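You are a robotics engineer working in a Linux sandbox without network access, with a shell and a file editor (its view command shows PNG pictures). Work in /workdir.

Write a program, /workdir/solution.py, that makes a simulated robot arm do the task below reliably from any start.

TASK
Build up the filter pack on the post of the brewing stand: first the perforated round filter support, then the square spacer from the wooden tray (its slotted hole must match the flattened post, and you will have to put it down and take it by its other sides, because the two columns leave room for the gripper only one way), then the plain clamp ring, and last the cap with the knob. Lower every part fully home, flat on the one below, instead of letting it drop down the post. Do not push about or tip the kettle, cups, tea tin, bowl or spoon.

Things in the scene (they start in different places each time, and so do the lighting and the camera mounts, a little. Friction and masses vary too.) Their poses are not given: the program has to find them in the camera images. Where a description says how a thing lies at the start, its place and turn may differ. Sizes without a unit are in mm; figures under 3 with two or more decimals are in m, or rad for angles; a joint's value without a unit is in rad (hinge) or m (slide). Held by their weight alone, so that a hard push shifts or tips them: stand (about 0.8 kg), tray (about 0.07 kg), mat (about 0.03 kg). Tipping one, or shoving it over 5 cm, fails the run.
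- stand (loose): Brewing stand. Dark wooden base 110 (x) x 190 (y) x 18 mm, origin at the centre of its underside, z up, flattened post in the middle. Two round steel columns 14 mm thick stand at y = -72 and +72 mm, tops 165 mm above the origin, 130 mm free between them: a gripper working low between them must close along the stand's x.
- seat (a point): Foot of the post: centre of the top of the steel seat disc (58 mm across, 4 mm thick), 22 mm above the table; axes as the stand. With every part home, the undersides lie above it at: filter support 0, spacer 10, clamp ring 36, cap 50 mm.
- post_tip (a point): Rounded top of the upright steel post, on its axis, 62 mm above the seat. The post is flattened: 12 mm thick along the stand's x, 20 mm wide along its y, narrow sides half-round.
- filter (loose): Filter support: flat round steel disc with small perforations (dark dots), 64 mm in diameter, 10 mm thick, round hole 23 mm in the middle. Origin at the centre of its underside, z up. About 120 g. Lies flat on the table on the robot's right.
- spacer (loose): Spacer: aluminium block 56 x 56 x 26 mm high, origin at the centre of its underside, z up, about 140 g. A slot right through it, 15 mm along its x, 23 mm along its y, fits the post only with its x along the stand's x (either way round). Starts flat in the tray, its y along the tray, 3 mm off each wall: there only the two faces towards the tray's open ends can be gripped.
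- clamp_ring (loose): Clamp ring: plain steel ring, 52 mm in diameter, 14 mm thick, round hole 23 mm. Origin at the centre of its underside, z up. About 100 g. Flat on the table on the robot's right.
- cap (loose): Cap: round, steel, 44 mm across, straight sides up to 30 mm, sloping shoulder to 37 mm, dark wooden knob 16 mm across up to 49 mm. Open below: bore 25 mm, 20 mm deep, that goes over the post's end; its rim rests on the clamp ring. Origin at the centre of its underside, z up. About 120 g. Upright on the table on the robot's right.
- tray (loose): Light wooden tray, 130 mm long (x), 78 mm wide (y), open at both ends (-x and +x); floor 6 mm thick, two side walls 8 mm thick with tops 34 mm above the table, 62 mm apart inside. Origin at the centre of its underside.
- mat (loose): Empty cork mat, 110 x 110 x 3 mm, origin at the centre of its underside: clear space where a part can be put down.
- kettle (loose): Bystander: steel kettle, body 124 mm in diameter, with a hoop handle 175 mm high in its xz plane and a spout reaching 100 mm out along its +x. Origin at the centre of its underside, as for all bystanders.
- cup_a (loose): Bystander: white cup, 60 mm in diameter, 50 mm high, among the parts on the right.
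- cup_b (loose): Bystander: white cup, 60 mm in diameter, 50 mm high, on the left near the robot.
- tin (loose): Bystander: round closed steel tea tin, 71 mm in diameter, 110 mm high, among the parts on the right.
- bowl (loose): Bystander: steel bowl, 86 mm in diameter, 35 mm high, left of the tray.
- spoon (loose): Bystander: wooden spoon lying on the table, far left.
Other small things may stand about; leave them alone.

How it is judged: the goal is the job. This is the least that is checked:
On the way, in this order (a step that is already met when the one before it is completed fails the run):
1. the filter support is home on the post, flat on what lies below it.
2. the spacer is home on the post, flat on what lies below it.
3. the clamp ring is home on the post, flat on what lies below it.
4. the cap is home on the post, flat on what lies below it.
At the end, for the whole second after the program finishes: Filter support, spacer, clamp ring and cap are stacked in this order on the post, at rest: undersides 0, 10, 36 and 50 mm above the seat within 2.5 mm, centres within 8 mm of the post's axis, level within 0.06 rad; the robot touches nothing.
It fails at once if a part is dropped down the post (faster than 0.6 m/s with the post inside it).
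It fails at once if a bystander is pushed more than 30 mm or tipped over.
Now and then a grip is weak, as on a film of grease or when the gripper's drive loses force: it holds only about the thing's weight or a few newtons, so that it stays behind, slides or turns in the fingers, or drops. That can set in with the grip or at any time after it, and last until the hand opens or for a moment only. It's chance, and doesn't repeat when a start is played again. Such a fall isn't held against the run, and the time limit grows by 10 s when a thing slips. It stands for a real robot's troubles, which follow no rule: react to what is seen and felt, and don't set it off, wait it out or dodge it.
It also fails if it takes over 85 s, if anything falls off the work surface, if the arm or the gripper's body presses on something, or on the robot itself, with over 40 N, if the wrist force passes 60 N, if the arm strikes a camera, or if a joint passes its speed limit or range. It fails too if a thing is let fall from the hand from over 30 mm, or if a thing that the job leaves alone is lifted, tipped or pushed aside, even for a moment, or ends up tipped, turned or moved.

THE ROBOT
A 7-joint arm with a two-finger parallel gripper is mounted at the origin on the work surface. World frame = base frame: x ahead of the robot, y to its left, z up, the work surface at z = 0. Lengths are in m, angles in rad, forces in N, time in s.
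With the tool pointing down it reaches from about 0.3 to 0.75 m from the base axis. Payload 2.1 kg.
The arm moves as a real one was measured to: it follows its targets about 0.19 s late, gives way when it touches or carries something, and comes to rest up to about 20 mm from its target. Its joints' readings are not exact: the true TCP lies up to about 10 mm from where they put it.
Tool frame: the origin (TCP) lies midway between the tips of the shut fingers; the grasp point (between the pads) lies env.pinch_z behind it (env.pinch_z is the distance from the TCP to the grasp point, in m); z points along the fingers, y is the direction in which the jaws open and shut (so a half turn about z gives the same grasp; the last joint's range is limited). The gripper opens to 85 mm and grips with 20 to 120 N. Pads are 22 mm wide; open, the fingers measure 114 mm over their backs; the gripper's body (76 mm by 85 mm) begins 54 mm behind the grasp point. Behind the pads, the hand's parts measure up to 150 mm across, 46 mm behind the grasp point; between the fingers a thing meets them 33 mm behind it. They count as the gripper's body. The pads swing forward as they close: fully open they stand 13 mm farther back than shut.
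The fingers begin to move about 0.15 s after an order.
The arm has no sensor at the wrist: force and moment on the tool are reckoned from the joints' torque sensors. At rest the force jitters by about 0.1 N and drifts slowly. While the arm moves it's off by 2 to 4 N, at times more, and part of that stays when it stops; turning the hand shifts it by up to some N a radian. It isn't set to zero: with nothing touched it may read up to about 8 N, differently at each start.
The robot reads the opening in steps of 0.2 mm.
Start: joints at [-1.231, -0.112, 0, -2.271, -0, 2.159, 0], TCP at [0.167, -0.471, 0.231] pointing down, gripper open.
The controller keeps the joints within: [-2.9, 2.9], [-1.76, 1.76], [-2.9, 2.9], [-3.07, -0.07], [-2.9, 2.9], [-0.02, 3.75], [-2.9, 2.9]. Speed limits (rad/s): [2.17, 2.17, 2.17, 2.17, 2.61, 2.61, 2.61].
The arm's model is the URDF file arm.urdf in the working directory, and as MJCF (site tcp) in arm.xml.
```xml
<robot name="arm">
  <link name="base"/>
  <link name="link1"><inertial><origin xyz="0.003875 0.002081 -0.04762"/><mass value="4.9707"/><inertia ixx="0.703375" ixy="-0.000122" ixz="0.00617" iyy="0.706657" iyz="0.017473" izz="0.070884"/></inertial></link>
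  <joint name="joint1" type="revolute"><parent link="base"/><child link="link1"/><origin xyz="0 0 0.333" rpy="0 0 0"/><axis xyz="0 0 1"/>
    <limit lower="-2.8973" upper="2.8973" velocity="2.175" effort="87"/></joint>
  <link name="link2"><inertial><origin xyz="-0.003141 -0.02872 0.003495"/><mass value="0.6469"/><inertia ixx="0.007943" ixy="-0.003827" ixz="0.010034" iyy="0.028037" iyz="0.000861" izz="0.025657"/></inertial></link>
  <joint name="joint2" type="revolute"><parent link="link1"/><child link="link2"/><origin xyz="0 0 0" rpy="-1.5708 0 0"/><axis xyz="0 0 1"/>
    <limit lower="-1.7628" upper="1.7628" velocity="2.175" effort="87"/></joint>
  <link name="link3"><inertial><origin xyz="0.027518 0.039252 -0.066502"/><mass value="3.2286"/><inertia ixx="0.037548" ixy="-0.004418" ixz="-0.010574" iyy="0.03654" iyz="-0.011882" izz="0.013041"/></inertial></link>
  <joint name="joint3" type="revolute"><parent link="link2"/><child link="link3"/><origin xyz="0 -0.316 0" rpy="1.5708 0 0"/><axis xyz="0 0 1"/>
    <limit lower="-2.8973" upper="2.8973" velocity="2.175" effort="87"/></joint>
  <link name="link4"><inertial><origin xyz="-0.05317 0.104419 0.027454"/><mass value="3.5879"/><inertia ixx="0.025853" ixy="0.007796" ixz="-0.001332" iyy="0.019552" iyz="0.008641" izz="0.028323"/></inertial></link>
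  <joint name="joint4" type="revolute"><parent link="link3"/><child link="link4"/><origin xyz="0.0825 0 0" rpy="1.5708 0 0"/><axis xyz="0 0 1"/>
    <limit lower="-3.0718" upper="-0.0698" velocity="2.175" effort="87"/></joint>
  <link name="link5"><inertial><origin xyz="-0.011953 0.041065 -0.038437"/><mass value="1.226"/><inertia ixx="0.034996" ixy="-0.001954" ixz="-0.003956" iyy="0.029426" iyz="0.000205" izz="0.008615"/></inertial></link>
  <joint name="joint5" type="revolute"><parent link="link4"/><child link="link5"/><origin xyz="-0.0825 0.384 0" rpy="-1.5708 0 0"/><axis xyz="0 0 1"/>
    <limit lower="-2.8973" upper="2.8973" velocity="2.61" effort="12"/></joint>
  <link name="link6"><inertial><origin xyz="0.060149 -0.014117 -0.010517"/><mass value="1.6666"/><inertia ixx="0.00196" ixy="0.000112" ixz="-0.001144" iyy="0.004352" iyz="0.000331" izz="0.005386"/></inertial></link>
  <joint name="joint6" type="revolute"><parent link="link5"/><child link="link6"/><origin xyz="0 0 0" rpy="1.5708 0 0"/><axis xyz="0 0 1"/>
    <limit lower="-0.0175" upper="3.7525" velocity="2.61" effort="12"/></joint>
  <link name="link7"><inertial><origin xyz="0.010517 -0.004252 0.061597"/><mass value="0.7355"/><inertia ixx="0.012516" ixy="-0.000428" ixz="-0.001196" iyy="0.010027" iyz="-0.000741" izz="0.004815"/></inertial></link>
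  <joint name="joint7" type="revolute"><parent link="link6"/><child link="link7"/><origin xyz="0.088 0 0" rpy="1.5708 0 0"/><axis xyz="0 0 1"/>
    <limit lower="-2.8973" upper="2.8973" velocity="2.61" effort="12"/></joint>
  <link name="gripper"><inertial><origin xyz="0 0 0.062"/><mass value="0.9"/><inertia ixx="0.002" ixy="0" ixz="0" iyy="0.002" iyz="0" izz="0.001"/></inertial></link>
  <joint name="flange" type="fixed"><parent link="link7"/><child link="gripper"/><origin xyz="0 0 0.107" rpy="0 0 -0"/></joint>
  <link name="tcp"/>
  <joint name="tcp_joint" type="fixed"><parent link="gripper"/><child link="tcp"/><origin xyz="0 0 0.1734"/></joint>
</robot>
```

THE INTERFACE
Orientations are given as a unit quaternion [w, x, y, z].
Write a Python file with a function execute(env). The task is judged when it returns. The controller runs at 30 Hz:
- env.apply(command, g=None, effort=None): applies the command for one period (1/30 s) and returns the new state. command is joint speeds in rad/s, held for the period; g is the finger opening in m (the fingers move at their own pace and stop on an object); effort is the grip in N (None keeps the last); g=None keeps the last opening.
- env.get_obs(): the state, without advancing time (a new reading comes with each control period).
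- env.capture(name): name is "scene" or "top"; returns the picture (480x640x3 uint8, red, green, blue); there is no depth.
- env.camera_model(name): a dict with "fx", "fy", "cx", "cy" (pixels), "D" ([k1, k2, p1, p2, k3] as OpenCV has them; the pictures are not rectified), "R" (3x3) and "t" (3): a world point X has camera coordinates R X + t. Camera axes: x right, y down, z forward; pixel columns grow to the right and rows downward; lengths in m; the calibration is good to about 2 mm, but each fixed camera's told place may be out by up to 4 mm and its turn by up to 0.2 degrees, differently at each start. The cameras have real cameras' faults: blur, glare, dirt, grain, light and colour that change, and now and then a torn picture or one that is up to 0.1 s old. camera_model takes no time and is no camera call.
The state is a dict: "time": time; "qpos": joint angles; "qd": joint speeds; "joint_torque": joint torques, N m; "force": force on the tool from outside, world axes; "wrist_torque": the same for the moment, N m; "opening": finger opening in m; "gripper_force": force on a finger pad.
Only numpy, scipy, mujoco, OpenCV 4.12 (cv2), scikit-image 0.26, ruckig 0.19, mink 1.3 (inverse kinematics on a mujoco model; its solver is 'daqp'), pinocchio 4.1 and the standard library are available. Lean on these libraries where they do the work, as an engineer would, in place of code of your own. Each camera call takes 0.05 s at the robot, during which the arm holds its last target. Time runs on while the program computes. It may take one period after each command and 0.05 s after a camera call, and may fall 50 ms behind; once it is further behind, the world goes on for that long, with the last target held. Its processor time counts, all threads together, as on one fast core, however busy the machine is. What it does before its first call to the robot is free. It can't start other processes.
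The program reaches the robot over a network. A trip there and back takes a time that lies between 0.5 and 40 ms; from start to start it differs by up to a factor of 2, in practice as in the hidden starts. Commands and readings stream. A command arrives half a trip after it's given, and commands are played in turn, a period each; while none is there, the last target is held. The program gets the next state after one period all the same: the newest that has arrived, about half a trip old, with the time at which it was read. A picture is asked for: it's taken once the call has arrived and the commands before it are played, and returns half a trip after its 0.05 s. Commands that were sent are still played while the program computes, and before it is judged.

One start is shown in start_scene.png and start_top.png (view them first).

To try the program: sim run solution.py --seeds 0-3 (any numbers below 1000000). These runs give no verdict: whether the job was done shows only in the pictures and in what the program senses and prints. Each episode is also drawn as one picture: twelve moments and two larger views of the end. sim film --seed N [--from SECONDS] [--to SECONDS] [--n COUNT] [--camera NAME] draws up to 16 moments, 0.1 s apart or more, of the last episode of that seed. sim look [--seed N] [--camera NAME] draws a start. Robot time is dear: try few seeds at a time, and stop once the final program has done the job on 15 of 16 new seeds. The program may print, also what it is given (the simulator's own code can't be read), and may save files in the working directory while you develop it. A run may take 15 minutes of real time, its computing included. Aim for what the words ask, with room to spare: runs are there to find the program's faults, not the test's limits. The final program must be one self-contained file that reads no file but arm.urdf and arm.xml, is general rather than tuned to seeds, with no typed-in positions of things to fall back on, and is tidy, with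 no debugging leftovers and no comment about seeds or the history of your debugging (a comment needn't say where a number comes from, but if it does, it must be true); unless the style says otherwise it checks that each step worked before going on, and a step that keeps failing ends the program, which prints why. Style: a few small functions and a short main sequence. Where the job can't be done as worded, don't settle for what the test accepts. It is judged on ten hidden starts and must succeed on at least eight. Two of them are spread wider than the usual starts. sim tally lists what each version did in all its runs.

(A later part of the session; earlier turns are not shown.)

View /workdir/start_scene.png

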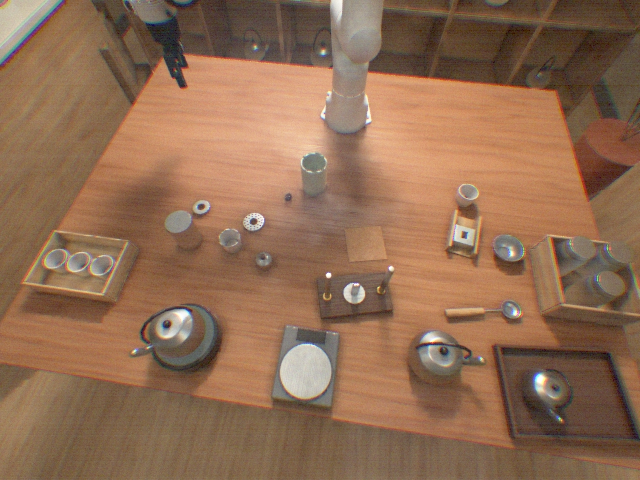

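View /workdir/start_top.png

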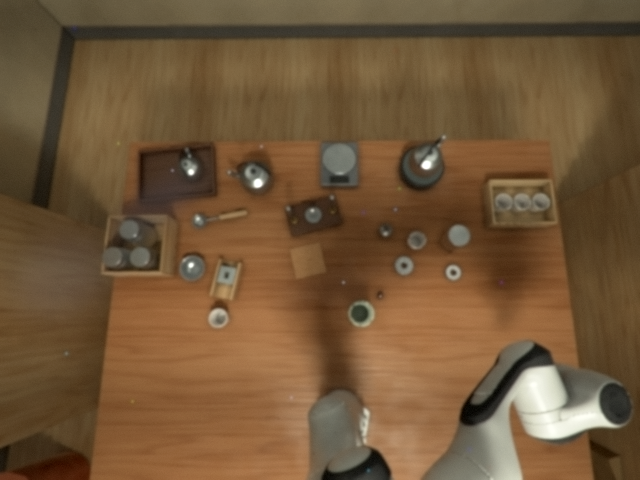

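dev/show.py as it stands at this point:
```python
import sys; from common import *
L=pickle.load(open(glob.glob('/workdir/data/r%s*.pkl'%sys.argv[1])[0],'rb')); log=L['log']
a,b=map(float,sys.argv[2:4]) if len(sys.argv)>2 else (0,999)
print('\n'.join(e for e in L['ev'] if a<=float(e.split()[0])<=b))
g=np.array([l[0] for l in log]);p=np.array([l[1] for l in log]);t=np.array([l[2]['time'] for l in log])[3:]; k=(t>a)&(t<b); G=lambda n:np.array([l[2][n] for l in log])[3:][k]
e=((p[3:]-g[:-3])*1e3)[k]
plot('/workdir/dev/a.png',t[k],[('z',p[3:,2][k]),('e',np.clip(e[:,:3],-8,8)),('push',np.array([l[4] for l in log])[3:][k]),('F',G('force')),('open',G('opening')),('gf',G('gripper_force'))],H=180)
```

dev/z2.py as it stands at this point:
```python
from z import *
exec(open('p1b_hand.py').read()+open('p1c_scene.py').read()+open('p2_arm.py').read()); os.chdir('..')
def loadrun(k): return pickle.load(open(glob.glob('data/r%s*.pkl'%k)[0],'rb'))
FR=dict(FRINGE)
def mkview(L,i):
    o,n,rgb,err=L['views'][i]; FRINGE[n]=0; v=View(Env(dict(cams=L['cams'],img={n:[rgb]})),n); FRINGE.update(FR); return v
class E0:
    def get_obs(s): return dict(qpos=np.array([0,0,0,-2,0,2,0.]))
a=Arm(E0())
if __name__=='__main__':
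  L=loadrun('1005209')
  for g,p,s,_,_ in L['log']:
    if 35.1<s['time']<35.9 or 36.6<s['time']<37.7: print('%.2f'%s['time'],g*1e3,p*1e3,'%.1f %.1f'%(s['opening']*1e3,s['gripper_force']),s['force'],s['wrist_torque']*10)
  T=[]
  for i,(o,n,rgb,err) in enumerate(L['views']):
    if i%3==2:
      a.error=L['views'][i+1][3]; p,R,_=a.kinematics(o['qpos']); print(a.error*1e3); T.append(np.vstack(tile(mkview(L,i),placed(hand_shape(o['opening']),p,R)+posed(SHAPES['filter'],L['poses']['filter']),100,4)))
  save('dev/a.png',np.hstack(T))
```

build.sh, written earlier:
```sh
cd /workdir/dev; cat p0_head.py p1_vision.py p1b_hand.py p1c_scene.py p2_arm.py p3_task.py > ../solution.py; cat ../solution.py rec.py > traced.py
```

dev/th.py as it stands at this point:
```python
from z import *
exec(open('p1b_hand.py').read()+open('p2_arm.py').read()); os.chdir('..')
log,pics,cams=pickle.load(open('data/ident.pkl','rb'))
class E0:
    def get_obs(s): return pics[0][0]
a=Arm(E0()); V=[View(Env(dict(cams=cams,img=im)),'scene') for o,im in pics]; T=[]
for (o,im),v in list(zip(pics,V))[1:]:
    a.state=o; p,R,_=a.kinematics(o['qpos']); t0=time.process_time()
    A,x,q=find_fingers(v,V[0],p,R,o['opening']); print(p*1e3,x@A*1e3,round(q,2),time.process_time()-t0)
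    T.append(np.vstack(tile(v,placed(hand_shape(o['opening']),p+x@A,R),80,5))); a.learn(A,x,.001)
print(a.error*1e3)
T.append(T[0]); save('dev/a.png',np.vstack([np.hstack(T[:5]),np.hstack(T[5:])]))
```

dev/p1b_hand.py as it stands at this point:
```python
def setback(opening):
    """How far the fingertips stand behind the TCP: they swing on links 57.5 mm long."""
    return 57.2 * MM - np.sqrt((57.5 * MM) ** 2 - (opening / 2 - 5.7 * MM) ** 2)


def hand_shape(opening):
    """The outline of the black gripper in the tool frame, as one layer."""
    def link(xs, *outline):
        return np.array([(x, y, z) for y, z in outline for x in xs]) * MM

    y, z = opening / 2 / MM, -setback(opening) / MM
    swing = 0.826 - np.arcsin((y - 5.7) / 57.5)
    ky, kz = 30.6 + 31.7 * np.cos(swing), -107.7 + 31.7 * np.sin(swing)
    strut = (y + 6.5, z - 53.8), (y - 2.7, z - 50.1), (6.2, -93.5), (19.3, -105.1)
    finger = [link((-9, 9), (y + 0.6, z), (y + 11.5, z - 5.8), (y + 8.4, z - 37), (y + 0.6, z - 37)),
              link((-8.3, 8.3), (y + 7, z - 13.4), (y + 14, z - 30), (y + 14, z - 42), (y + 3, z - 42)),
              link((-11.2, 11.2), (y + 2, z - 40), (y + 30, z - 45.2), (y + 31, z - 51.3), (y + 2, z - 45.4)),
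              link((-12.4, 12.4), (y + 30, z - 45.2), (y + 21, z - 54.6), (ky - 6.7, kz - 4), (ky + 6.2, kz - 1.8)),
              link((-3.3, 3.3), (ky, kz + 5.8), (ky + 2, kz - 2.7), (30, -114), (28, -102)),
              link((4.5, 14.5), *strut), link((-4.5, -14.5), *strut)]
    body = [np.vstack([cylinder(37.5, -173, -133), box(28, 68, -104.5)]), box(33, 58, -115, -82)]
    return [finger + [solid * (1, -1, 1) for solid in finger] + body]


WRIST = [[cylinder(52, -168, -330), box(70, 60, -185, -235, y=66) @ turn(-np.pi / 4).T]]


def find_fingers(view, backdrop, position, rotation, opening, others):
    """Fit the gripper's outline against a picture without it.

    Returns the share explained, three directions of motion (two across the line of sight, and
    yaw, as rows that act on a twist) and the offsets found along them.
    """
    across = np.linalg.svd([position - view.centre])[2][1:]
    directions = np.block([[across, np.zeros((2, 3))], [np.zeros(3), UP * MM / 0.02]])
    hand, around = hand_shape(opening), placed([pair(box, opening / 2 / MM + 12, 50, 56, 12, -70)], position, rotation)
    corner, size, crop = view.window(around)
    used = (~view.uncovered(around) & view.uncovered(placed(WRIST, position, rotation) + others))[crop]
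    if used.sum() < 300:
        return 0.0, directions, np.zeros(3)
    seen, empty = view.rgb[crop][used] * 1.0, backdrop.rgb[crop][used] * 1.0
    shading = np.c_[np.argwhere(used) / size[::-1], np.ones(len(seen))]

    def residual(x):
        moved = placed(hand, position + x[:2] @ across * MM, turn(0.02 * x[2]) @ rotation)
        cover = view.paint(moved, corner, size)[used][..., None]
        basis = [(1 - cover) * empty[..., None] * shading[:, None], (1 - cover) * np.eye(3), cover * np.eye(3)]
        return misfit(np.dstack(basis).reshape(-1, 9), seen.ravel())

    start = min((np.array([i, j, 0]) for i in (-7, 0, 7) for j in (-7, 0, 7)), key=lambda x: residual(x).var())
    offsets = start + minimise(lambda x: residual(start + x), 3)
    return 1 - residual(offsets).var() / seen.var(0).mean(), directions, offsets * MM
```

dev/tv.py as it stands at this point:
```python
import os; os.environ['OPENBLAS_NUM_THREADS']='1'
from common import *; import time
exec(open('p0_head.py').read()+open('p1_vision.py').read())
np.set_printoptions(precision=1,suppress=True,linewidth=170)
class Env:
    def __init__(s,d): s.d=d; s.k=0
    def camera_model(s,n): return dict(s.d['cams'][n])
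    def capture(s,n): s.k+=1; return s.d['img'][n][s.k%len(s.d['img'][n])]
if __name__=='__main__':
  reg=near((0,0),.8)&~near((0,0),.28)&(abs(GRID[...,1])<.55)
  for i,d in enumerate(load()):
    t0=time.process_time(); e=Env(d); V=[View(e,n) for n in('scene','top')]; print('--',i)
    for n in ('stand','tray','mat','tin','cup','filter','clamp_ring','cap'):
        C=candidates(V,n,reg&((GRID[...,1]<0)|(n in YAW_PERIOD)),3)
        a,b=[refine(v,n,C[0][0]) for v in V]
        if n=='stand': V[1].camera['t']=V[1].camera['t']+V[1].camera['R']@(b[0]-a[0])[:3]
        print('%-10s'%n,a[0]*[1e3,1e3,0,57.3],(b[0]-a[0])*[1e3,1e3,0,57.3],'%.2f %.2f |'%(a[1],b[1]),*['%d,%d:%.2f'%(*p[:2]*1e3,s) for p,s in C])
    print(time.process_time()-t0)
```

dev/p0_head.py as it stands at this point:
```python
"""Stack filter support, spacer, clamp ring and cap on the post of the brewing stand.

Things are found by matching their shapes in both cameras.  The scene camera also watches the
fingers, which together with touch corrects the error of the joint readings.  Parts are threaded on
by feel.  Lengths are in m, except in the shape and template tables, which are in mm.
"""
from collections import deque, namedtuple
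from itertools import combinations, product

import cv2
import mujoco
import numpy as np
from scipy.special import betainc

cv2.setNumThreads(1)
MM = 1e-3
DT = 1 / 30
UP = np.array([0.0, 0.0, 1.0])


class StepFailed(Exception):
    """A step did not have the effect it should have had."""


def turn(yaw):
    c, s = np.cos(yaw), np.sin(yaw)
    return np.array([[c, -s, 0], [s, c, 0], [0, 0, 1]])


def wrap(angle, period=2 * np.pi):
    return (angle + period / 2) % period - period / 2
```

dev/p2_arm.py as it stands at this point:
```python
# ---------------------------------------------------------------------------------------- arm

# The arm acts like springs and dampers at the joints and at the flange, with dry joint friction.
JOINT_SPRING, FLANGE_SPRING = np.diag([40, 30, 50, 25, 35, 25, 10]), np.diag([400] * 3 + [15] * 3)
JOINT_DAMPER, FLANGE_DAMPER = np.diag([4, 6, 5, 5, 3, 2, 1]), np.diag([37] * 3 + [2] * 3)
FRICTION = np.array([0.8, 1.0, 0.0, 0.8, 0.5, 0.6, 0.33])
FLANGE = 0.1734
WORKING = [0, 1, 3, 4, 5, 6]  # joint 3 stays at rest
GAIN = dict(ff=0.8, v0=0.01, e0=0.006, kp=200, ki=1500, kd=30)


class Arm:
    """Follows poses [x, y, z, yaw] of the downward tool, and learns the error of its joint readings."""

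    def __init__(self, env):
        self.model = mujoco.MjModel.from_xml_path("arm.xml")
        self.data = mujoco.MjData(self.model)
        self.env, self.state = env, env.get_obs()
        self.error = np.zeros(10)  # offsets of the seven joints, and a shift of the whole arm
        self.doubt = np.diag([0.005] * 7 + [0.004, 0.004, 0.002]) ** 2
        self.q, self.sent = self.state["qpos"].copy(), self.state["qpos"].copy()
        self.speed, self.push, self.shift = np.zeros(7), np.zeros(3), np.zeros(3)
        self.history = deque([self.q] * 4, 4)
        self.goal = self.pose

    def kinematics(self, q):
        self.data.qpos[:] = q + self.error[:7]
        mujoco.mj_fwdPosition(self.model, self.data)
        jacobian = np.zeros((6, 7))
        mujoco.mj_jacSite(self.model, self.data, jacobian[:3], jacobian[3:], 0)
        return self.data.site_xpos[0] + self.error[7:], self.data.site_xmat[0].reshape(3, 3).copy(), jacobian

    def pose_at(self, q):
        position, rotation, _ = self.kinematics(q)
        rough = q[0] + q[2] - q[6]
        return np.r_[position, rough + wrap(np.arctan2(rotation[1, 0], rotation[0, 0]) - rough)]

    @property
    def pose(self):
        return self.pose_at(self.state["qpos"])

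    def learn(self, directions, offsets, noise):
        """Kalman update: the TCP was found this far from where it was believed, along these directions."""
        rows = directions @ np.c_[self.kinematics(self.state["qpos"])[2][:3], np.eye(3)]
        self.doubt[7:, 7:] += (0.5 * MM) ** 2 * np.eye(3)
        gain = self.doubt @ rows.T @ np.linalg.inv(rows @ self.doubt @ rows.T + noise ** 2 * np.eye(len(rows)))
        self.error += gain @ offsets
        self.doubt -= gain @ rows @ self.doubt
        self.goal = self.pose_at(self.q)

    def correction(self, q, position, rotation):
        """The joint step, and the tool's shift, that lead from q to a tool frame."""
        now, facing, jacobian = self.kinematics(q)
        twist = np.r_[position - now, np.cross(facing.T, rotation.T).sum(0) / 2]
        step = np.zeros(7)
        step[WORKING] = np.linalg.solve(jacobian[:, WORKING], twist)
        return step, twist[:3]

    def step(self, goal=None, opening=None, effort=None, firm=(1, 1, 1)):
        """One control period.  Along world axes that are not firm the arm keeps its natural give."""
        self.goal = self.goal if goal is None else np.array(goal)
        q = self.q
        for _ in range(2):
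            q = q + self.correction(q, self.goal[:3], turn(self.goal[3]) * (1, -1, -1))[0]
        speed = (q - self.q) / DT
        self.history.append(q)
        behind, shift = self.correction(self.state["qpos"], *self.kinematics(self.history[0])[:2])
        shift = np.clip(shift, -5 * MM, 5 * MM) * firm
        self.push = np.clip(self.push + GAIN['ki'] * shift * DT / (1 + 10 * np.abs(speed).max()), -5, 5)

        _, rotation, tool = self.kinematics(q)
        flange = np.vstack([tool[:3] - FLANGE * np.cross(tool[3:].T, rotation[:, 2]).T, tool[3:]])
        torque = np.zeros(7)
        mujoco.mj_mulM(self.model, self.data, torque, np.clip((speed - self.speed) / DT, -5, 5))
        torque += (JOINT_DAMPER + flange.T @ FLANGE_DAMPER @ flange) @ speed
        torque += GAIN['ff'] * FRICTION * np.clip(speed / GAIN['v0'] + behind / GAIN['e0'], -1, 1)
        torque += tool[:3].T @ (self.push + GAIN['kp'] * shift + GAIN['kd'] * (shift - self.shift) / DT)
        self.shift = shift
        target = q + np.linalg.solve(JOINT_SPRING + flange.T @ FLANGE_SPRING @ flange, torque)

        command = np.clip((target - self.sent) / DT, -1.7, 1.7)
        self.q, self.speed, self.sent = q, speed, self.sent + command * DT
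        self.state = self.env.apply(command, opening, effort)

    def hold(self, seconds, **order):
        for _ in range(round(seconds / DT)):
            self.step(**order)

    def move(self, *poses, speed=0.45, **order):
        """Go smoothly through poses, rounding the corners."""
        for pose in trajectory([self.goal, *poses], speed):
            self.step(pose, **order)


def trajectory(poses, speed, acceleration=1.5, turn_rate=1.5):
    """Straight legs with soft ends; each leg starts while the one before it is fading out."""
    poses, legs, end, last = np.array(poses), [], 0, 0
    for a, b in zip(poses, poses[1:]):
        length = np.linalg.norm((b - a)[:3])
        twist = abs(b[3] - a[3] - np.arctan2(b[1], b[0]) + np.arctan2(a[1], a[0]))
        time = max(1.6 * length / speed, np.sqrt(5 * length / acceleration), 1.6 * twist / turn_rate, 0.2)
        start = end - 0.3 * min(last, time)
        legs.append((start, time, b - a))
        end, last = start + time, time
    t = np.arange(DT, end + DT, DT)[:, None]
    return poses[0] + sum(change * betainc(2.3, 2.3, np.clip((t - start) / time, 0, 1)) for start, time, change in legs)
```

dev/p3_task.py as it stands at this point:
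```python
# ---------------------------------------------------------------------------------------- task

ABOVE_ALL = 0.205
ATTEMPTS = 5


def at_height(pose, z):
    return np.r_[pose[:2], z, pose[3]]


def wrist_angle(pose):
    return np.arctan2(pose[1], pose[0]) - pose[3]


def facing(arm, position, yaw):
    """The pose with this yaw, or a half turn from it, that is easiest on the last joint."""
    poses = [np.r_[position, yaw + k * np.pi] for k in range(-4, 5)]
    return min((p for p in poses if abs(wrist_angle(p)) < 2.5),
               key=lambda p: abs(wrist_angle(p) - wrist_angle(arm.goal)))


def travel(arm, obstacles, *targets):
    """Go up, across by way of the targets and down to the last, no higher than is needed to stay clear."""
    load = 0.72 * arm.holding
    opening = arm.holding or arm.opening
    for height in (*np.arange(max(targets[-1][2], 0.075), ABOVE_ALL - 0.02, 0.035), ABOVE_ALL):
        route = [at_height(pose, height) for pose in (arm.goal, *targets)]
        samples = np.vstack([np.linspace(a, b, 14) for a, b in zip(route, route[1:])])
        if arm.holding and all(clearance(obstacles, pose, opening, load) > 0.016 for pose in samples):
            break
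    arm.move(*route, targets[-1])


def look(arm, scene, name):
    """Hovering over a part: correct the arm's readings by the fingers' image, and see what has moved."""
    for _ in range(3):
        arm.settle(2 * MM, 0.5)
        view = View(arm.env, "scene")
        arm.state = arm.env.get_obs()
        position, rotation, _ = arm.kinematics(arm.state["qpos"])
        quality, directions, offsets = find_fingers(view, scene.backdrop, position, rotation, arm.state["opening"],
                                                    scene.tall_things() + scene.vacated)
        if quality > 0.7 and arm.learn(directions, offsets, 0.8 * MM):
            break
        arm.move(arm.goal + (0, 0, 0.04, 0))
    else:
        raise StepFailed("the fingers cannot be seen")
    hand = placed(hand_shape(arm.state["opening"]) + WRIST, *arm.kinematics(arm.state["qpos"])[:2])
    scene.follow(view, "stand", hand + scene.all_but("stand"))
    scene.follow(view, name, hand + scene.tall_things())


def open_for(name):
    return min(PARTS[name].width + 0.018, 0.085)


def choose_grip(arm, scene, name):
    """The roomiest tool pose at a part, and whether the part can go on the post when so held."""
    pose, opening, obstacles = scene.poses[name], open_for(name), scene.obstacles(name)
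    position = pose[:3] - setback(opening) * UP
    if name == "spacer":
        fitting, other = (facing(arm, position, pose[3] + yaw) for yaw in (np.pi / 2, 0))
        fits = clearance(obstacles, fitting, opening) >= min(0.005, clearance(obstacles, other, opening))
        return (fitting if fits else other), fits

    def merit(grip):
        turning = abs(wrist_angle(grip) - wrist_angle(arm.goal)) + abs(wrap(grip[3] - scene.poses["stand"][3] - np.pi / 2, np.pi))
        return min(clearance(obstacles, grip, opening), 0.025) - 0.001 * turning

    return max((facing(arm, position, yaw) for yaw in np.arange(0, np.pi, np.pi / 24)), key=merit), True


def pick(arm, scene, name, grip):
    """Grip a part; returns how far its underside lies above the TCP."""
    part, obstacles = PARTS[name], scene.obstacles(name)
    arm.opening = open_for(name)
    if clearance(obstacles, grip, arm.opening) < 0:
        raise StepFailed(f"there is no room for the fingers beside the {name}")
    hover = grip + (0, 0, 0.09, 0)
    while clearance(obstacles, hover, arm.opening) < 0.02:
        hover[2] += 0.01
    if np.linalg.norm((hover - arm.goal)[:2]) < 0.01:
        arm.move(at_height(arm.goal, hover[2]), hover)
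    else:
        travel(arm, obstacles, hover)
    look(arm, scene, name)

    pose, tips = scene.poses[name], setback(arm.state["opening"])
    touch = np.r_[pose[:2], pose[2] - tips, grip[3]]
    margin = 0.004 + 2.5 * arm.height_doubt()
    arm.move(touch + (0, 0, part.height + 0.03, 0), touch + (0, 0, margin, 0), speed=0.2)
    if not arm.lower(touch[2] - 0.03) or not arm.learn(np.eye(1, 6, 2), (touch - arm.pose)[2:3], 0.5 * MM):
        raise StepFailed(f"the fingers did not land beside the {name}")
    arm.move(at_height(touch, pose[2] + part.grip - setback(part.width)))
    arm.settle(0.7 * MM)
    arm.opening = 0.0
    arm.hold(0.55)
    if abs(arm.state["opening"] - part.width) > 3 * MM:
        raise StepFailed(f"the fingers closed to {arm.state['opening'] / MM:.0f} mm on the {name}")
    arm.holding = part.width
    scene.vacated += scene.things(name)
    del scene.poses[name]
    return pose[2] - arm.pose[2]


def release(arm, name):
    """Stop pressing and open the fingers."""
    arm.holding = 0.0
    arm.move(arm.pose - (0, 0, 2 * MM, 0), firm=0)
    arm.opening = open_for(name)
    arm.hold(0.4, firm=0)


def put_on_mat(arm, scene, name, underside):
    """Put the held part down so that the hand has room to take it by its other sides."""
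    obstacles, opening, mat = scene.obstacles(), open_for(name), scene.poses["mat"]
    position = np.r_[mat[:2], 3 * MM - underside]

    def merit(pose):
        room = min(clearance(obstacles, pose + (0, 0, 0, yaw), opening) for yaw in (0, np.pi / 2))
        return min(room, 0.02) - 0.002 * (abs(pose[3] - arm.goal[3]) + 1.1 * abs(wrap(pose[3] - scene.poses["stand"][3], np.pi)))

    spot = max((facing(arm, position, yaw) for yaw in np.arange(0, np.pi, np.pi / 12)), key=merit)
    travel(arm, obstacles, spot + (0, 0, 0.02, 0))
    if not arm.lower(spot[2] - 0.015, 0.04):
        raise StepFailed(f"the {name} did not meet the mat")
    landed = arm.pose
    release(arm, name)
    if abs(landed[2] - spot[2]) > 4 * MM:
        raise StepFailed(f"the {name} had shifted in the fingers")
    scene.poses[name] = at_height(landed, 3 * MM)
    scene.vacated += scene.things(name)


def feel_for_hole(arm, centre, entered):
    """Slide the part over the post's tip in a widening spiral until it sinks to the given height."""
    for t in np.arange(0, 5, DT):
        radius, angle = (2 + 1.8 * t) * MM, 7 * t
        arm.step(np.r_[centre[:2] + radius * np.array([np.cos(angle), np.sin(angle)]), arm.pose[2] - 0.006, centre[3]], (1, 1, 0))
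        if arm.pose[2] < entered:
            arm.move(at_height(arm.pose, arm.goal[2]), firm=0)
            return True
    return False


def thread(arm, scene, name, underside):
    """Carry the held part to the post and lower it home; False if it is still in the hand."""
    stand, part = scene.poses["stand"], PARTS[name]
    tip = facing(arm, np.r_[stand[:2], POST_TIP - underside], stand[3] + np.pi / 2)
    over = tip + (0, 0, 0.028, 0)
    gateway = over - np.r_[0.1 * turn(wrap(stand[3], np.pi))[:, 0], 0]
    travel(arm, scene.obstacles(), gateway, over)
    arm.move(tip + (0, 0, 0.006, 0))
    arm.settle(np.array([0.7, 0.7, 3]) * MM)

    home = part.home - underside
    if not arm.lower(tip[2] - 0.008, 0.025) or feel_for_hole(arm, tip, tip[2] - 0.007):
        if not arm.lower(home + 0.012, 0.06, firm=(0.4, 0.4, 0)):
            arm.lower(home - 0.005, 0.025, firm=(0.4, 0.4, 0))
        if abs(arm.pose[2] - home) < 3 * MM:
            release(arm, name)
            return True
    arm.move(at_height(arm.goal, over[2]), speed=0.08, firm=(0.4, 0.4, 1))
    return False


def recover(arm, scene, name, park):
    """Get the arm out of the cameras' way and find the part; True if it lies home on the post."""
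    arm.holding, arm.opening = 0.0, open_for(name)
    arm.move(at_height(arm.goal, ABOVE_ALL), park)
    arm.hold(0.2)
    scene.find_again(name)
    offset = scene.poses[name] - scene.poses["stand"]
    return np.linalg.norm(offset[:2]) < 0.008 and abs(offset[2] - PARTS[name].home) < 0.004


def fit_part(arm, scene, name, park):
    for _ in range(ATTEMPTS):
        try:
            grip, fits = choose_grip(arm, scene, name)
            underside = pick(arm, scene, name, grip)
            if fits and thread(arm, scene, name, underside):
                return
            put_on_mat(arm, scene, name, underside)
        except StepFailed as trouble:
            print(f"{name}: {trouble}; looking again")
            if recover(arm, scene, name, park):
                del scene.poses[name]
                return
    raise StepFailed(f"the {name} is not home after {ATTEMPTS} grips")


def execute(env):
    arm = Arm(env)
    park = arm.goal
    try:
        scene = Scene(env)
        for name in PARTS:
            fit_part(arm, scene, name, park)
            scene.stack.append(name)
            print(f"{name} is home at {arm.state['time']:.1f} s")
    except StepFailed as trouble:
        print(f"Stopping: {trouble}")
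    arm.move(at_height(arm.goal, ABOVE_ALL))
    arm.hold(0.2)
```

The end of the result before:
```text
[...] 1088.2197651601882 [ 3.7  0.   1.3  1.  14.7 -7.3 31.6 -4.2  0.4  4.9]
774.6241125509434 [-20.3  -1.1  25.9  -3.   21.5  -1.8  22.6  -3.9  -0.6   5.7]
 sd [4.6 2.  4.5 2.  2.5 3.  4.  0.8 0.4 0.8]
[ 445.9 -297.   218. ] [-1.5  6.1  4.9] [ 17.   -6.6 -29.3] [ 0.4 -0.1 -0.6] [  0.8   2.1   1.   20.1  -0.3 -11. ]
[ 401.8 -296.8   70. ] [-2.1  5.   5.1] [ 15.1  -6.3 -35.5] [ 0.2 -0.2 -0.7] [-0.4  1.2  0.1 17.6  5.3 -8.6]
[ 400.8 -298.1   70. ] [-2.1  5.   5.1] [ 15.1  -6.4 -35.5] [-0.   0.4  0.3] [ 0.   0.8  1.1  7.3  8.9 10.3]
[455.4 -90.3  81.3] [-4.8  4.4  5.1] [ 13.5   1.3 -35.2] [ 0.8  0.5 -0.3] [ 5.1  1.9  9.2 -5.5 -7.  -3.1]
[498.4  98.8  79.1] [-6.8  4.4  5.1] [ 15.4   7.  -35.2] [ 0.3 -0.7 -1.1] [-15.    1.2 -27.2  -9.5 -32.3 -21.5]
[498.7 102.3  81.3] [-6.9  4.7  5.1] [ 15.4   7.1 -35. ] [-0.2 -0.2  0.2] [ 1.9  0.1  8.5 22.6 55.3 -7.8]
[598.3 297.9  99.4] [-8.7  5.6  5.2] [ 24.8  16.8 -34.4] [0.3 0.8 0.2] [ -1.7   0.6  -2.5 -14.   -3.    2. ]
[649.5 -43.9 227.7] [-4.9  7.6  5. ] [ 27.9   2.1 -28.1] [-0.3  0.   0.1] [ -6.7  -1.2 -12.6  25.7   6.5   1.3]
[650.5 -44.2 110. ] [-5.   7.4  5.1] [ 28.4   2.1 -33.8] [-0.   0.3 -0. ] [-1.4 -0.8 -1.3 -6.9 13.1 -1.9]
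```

```bash
cd /workdir/dev; cat > ed.py <<'E'
class F:
    def __init__(s,f): s.f=f; s.s=open(f).read()
    def r(s,a,b):
        assert a in s.s,a; s.s=s.s.replace(a,b); return s.w()
    def b(s,a,z,b):
        i=s.s.index(a); j=s.s.index(z,i) if z else len(s.s); s.s=s.s[:i]+b+s.s[j:]; return s.w()
    def w(s): open(s.f,'w').write(s.s); return s
E
python - <<'E'
from ed import F
h=F('p1b_hand.py')
h.b('    Returns the share','    hand, around','''    Returns the share explained, four directions of motion as rows that act on a twist (two shifts
    across the line of sight, a turn and a sideways lean) and the offsets found along them.
    """
    sight = position - view.centre
    across = np.linalg.svd([sight])[2][1:]
    axes = np.array([UP, turn(np.arctan2(sight[1], sight[0]))[:, 0]])
    directions = block_diag(across, axes * MM / 0.02)
''')
h.r("directions, np.zeros(3)","directions, np.zeros(4)").r("turn(0.02 * x[2]) @ rotation","cv2.Rodrigues(0.02 * x[2:] @ axes)[0] @ rotation").r("[i, j, 0]","[i, j, 0, 0]").r("start + x), 3)","start + x), 4)")
F('p0_head.py').r("from scipy.special","from scipy.linalg import block_diag\nfrom scipy.special")
a=F('p2_arm.py')
a.r("self.error = np.zeros(10) ","self.error = np.r_[JOINT_OFFSETS, 0, 0, 0] ").r("[0.006] * 4 + [0.01, 0.01, 0.04, 0.004, 0.004, 0.002]","[0.008, 0.006, 0.008, 0.006, 0.01, 0.01, 0.015, 0.004, 0.004, 0.003]")
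a.r("FLANGE = ","JOINT_OFFSETS = np.array([-0.023, 0.002, 0.028, 0.0, 0.025, -0.002, 0.02])  # typical errors of the readings\nFLANGE = ")
a.r("GRIP_FORCE = 70","GRIP_FORCE = 55").r("self.opening, GRIP_FORCE)","self.opening, self.effort)").r("self.goal, self.opening = self.pose, 0.085","self.goal, self.opening, self.effort = self.pose, 0.085, 20")
a.r("GAIN_I * shift * DT","GAIN_I * np.tanh(shift / MM) * DT").r("200, 1800, 22  # N/m, N/(m s),","200, 4.5, 22  # N/m, N/s,").r("behind / 0.005","behind / 0.003")
a.r('''    def hold(''','''    def relax(self):
        """Stop pressing: the present pose becomes the goal."""
        self.goal = self.pose
        self.q = self.joints_for(self.goal)
        self.history.extend([self.q] * 5)
        self.speed = np.zeros(7)

    def hold(''')
a.b("        q = self.q\n","        speed = (q","        q = self.joints_for(self.goal)\n")
a.r("    def step(","""    def joints_for(self, pose):
        q = self.q
        for _ in range(2):
            q = q + self.correction(q, pose[:3], turn(pose[3]) * (1, -1, -1))[0]
        return q

    def step(""")
t=F('p3_task.py')
t.r("    arm.move(at_height(touch,","    arm.relax()\n    arm.move(at_height(touch,").r("arm.settle(0.7 * MM)","arm.settle(0.8 * MM, 0.8)")
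t.b("    arm.opening = 0.0\n","        raise","""    arm.opening, arm.effort = 0.0, 20
    arm.hold(0.4)
    for arm.effort in np.linspace(20, GRIP_FORCE, 7):
        arm.step(firm=(1, 1, 0))
    if not -6 * MM < arm.state["opening"] - part.width < 2 * MM:
""")
t.r("arm.holding = part.width",'arm.holding = arm.state["opening"]')
t.r("    arm.move(arm.pose - (0, 0, 2 * MM, 0), firm=0)\n","    arm.relax()\n    arm.goal[2] -= 2 * MM\n")
t.b("def look(","def open_for",'''def watch_fingers(arm, scene, load=()):
    """Correct the arm's readings by the fingers' image; returns the picture and whether that worked."""
    arm.settle(2 * MM, 0.5)
    view = View(arm.env, "scene")
    arm.state = arm.env.get_obs()
    position, rotation, _ = arm.kinematics(arm.state["qpos"])
    others = scene.tall_things() + scene.vacated + placed(load, position, rotation)
    quality, directions, offsets = find_fingers(view, scene.backdrop, position, rotation, arm.state["opening"], others)
    return view, quality > 0.7 and arm.learn(directions, offsets, 0.8 * MM)


def look(arm, scene, name):
    """Hovering over a part: find the fingers, and see whether the part or the stand has moved."""
    for _ in range(3):
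        view, seen = watch_fingers(arm, scene)
        if seen:
            break
        arm.move(arm.goal + (0, 0, 0.04, 0))
    else:
        raise StepFailed("the fingers cannot be seen")
    hand = placed(hand_shape(arm.state["opening"]) + WRIST, *arm.kinematics(arm.state["qpos"])[:2])
    scene.follow(view, "stand", hand + scene.all_but("stand"))
    scene.follow(view, name, hand + scene.tall_things())


''')
t.r("    travel(arm, scene.obstacles(), gateway, over)\n","""    load = placed(SHAPES[name], -underside * UP, turn(np.pi / 2) * (1, -1, -1))
    travel(arm, scene.obstacles(), gateway)
    watch_fingers(arm, scene, load)
    arm.move(over)
    watch_fingers(arm, scene, load)
""")
E
sh build.sh; cd ..; time sim run dev/traced.py --seeds 13; python dev/show.py 1005209
```

View /workdir/dev/a.png

View /workdir/pics/film_21_13.png

```text
seed 13: ran (61.18 s, 2.07 s of it while the program computed)
  peaks (forces smoothed over 0.04 s; joint_speed as a share of its limit): {'wrist_N': 17.43, 'joint_speed': 0.61}
  printed:
    filter is home at 14.8 s
    spacer: the spacer had shifted in the fingers; looking again
    spacer is home at 38.0 s
    clamp_ring is home at 48.7 s
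    cap is home at 58.9 s
    log 1005209 spirals 0
seed 13 drawn, picture: /workdir/pics/film_21_13.png
1 run
4.6 fingers 0.94
4.6 learn True [ 1.1  3.4  1.4 -0.1]
4.6 refine 8 0.88 [-0.   0.   0.  -0.3]
6.2 lower True [ 659.6 -258.4  -11.6 -784.8] floor -41.8 dev [ 1.  -0.5  9.2  0.6]
6.2 learn True [-0.2]
7.9 == pick 0.0036986801128167162 open 61.3
10.9 fingers 0.96
10.9 learn False [  2.5   7.3 -10.7   1.7]
11.9 fingers 0.91
11.9 learn False [  9.8  -0.1 -13.2  -2.6]
13.1 lower False [  651.7    80.4    71.9 -1743.2] floor 72.3 dev [ 0.  -0.2  3.9 -4.6]
13.9 lower False [  651.1    80.7    28.8 -1741.3] floor 30.3 dev [-0.6  0.1  6.8 -2.8]
14.4 lower True [  652.6    80.9    18.4 -1740.4] floor 13.3 dev [ 0.9  0.3  9.8 -1.9]
14.8 == thread True open 82.1
18.7 fingers 0.91
18.7 learn True [ 1.   1.4 -1.1  0.9]
18.8 refine 12 0.83 [0.3 0.1 0.  0.7]
18.8 refine 3 0.85 [-0.1 -0.2  0.   1.6]
20.1 lower True [449.5 208.8  -3.1 847.8] floor -32.9 dev [ 0.9  0.9  9.2 -0.7]
20.1 learn True [0.2]
21.2 == pick 0.00015917506066368686 open 55.1
23.1 lower True [474.1  23.   24.   -1.5] floor -12.2 dev [ 4.6  0.4  9.2 -1.5]
26.7 refine 12 0.84 [ 0.4  0.1  0.  -1.1]
26.8 search spacer 0.77 [ 675.   501.     0.  1047.2]
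26.9 search spacer 0.94 [465.  21.   3.   0.]
27.0 search spacer 0.30 [ 471.   174.     6.  1047.2]
27.1 search spacer 0.57 [ 612.  153.   18. 1309.]
27.1 refine 3 0.96 [ -0.8   1.1   0.  -22.8]
27.1 refine 3 0.93 [ -0.8   1.    0.  -24.1]
27.1 == recover False open 73.9
30.1 fingers 0.93
30.1 learn True [ 0.6  0.8 -0.8  0.3]
30.1 refine 12 0.84 [0.4 0.1 0.  0.5]
30.1 refine 3 0.96 [ 0.  -0.   0.  -3.7]
31.4 lower True [ 466.1   22.1   -5.9 1546.5] floor -35.9 dev [ 1.9 -0.   9.3 -1.4]
31.4 learn True [-0.]
32.5 == pick 6.964412731654901e-05 open 55.1
34.3 fingers 0.99
34.3 learn False [-7.2  1.2 14.6  2.8]
35.3 fingers 0.00
36.4 lower False [ 651.6   80.6   75.8 1398.1] floor 75.9 dev [-0.1  0.   3.4 -4.9]
37.0 lower False [ 651.4   80.6   42.6 1399.5] floor 43.9 dev [-0.3 -0.   6.2 -3.6]
37.6 lower True [ 651.7   80.6   31.7 1400.1] floor 26.9 dev [-0.  -0.   9.4 -2.9]
38.0 == thread True open 73.9
40.7 fingers 0.95
40.7 learn True [-0.1  0.8 -0.5 -0.8]
40.8 refine 16 0.90 [ 0.8  0.2  0.  -0.1]
40.8 refine 3 0.90 [0. 0. 0. 0.]
42.0 lower True [ 478.6 -229.4   -7.5  130.4] floor -37.7 dev [ 0.7 -0.5  9.4 -0.5]
42.0 learn True [-0.2]
43.1 == pick 0.0011205784461801038 open 49.6
45.4 fingers 0.98
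45.4 learn False [ 3.5 -0.1 -7.1  0.6]
46.4 fingers 0.00
47.6 lower False [ 651.7   80.4   74.2 1396.5] floor 74.9 dev [-0.  -0.2  3.6 -6.5]
47.7 lower False [ 651.7   80.5   67.6 1396.5] floor 68.9 dev [-0.1 -0.1  7.1 -6.5]
48.3 lower True [ 653.    80.7   56.2 1397.2] floor 51.9 dev [ 1.3  0.1  9.  -5.8]
48.7 == thread True open 70.0
51.3 fingers 0.94
51.3 learn True [-0.3 -0.8  0.2 -0. ]
51.4 refine 20 0.87 [ 0.8  0.2  0.  -0.7]
51.4 refine 3 0.83 [-0.3 -0.3  0.   0. ]
52.7 lower True [ 405.9 -128.3   -5.5 1044.7] floor -35.5 dev [-0.4 -0.6  9.1 -2.5]
52.7 learn True [-0.1]
53.9 == pick -0.0019765304977823906 open 42.1
56.0 fingers 0.98
56.0 learn False [ 6.3  8.8 -5.3 -2.1]
56.9 fingers 0.00
58.1 lower False [ 651.6   80.5   77.9 1399.1] floor 78.0 dev [-0.1 -0.1  3.4 -3.9]
58.1 lower False [ 651.6   80.5   77.9 1399.1] floor 86.0 dev [-0.1 -0.1  3.4 -3.9]
58.5 lower True [ 652.6   80.5   73.6 1399.5] floor 69.0 dev [ 0.9 -0.1  9.1 -3.6]
58.9 == thread True open 61.9

real	1m36.491s
user	0m0.030s
sys	0m0.012s
```

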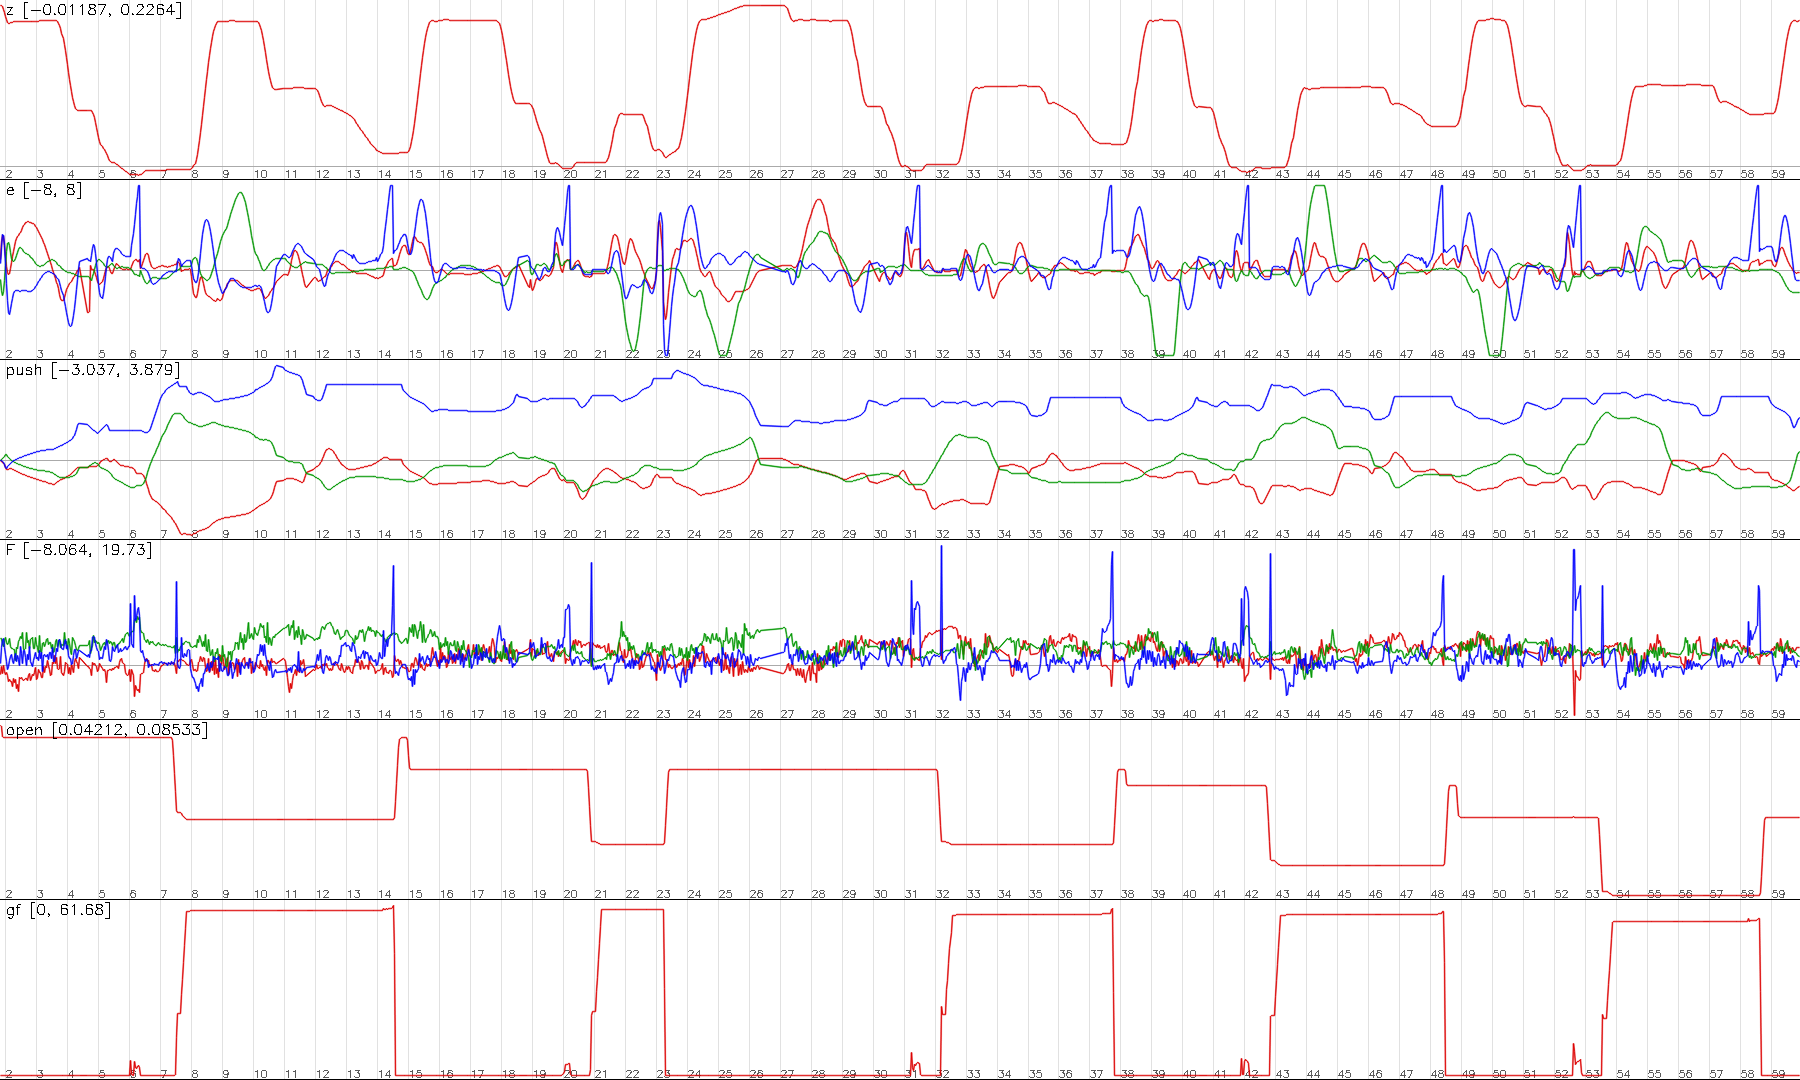

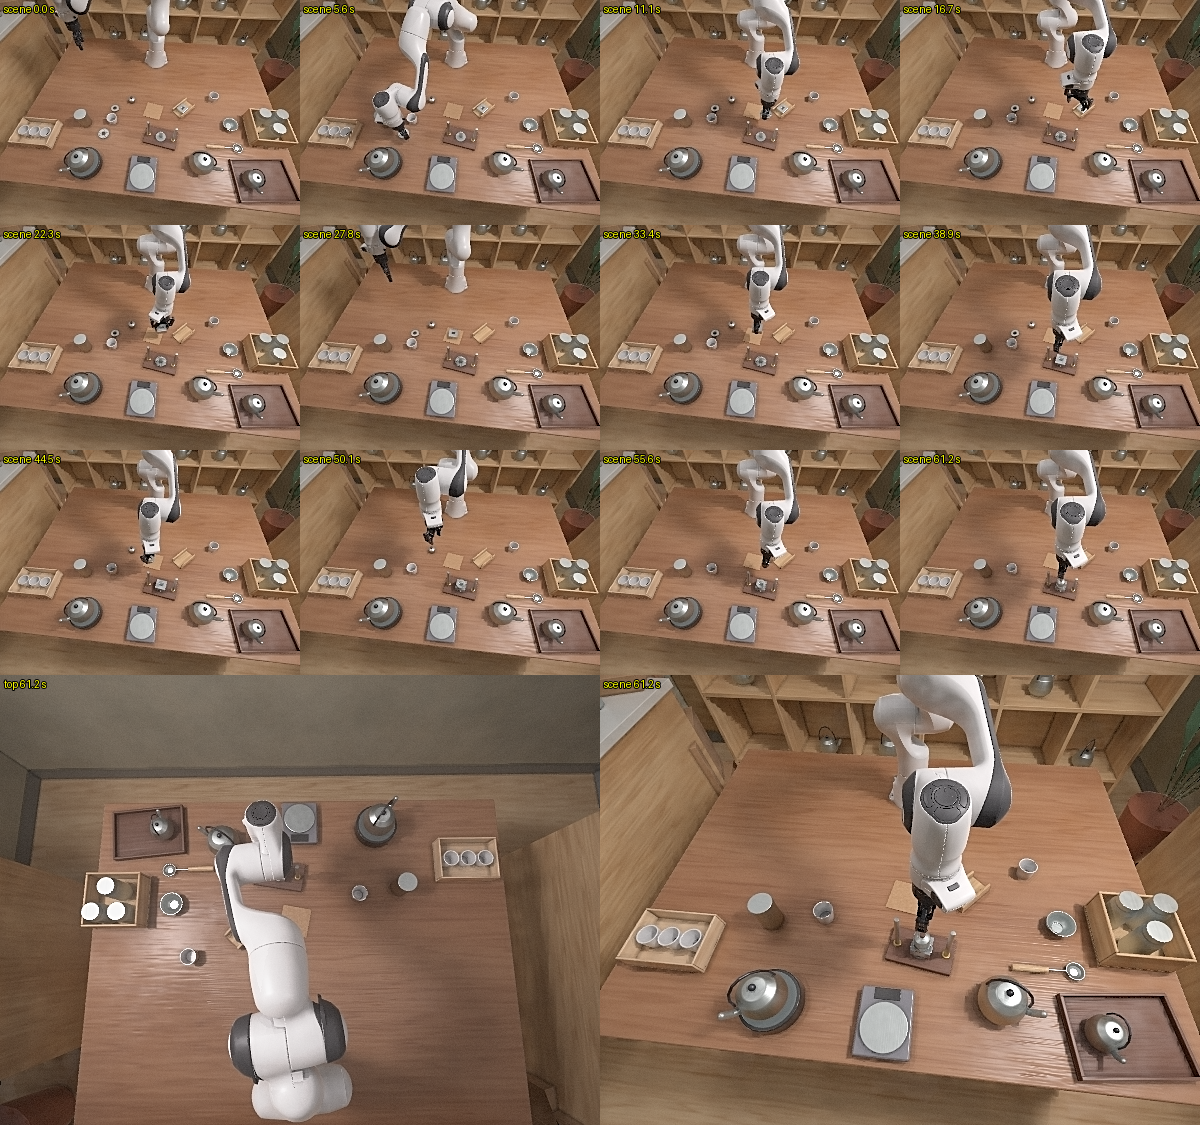

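```bash
cd /workdir/dev; cat > z3.py <<'E'
import sys
from z2 import *
L=loadrun(sys.argv[1]); T=[]
for i,(o,n,rgb,err) in enumerate(L['views']):
    if o['gripper_force']>1:
        name=min(PARTS,key=lambda k:abs(PARTS[k].width-.002-o['opening'])); a.error=err; p,R,_=a.kinematics(o['qpos'])
        sh=placed(placed(SHAPES[name],(PARTS[name].grip+.001-setback(PARTS[name].width))*UP,turn(np.pi/2)*(1,-1,-1)),p,R)
        T.append(np.vstack(tile(mkview(L,i),sh,62,4)))
save('dev/a.png',np.hstack(T))
for g,p,s,q,_ in L['log']:
    if 22.5<s['time']<23.2: print('%.2f'%s['time'],g*1e3,p*1e3,s['force'],q*1e3)
E
python z3.py 1005209
```

View /workdir/dev/a.png

```text
22.51 [469.4  23.1  71.    2.1] [469.3  26.2  73.5  23.6] [-0.3  1.2  1.5] [   45.6   174.3    11.1 -2485.3   -22.3  2659.1    68. ]
22.54 [469.5  22.6  67.3   0.1] [469.4  23.4  73.2   9.9] [0.9 1.8 0.9] [   50.9   196.2     4.8 -2483.3   -31.7  2678.     62.8]
22.57 [469.5  22.6  62.5   0. ] [469.4  21.9  72.3   1.8] [-0.3  2.5  1.8] [   55.7   215.7    -6.  -2480.6   -34.9  2696.1    39. ]
22.61 [469.5  22.6  57.    0. ] [469.2  21.5  70.   -1.5] [-0.1  1.8  1.8] [   48.3   232.     -7.1 -2478.9   -43.3  2712.3    47.9]
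22.64 [469.5  22.6  50.9   0. ] [469.   21.8  66.4  -1.3] [0.5 1.8 2.2] [   40.8   242.2    -2.6 -2479.1   -48.   2726.2    57.5]
22.68 [469.5  22.6  44.7   0. ] [468.7  22.3  61.5  -0.5] [1.1 2.1 1.8] [   35.4   251.      1.  -2473.4   -50.4  2733.6    60.2]
22.71 [469.5  22.6  38.8   0. ] [468.4  22.7  55.7   0. ] [2.2 3.8 1.6] [   32.    256.5     3.4 -2465.2   -51.7  2735.5    60.7]
22.74 [469.5  22.6  33.5   0. ] [468.2  22.8  49.4  -0. ] [2.4 2.1 1.8] [   30.2   250.7     4.7 -2468.6   -52.6  2738.8    61.2]
22.77 [469.5  22.6  29.1   0. ] [468.   22.8  42.9  -0.3] [1.4 3.  1.6] [   30.8   240.1     4.9 -2473.8   -52.7  2738.4    61.9]
22.81 [469.5  22.6  25.8   0. ] [467.8  22.8  36.7  -0.6] [2.1 2.8 0.6] [   32.5   226.4     4.2 -2479.7   -52.3  2734.9    62.3]
22.84 [469.5  22.6  23.8   0. ] [467.7  22.8  31.3  -0.9] [ 1.5  3.7 -0.6] [   34.6   212.8     2.9 -2484.8   -51.6  2729.5    62.3]
22.88 [469.5  22.6  22.9   0. ] [467.8  22.8  26.9  -1.3] [ 1.2  2.2 -0.1] [   36.7   201.4     1.4 -2492.4   -49.7  2726.9    58. ]
22.91 [469.5  22.6  22.8   0. ] [468.   22.7  23.9  -1.6] [ 0.7  2.7 -0.6] [   38.3   186.5     0.1 -2506.4   -48.7  2726.3    55.1]
22.94 [469.5  22.6  21.5   0. ] [468.2  22.7  22.3  -1.8] [ 0.5  2.5 -1. ] [   35.1   243.2     0.7 -2455.7   -54.9  2773.5    63.6]
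22.98 [469.5  22.6  20.2   0. ] [468.5  22.8  22.   -1.7] [-0.7  2.6 -0.4] [   35.9   265.5     1.  -2471.1   -53.6  2754.5    63.5]
23.01 [469.5  22.6  18.8   0. ] [469.4  22.8  22.7  -1.7] [-2.4  2.2 -1.3] [   35.6   269.2     1.  -2470.7   -54.1  2757.8    63.7]
23.04 [469.5  22.6  17.5   0. ] [472.2  22.9  23.8  -1.6] [1.8 2.4 0.5] [   35.6   272.      1.  -2472.7   -54.6  2759.3    64. ]
23.07 [469.5  22.6  16.2   0. ] [473.9  23.   24.4  -1.5] [0.1 2.4 0.5] [   35.6   270.8     0.9 -2484.    -54.9  2758.4    64.3]
23.11 [469.5  22.6  14.8   0. ] [474.1  23.   24.   -1.5] [-0.3  1.5 -0.3] [   35.4   271.3     0.8 -2488.8   -55.4  2765.9    64.6]
23.14 [474.1  23.   22.   -1.5] [473.5  23.   22.9  -1.5] [-0.8  2.3  1.1] [   35.8   328.      0.3 -2432.1   -56.4  2790.1    66.4]
23.18 [474.1  23.   22.   -1.5] [472.3  23.   21.2  -1.4] [-0.3  1.6  1.7] [   41.6   271.3    -0.6 -2480.1   -49.3  2733.4    64.4]
```

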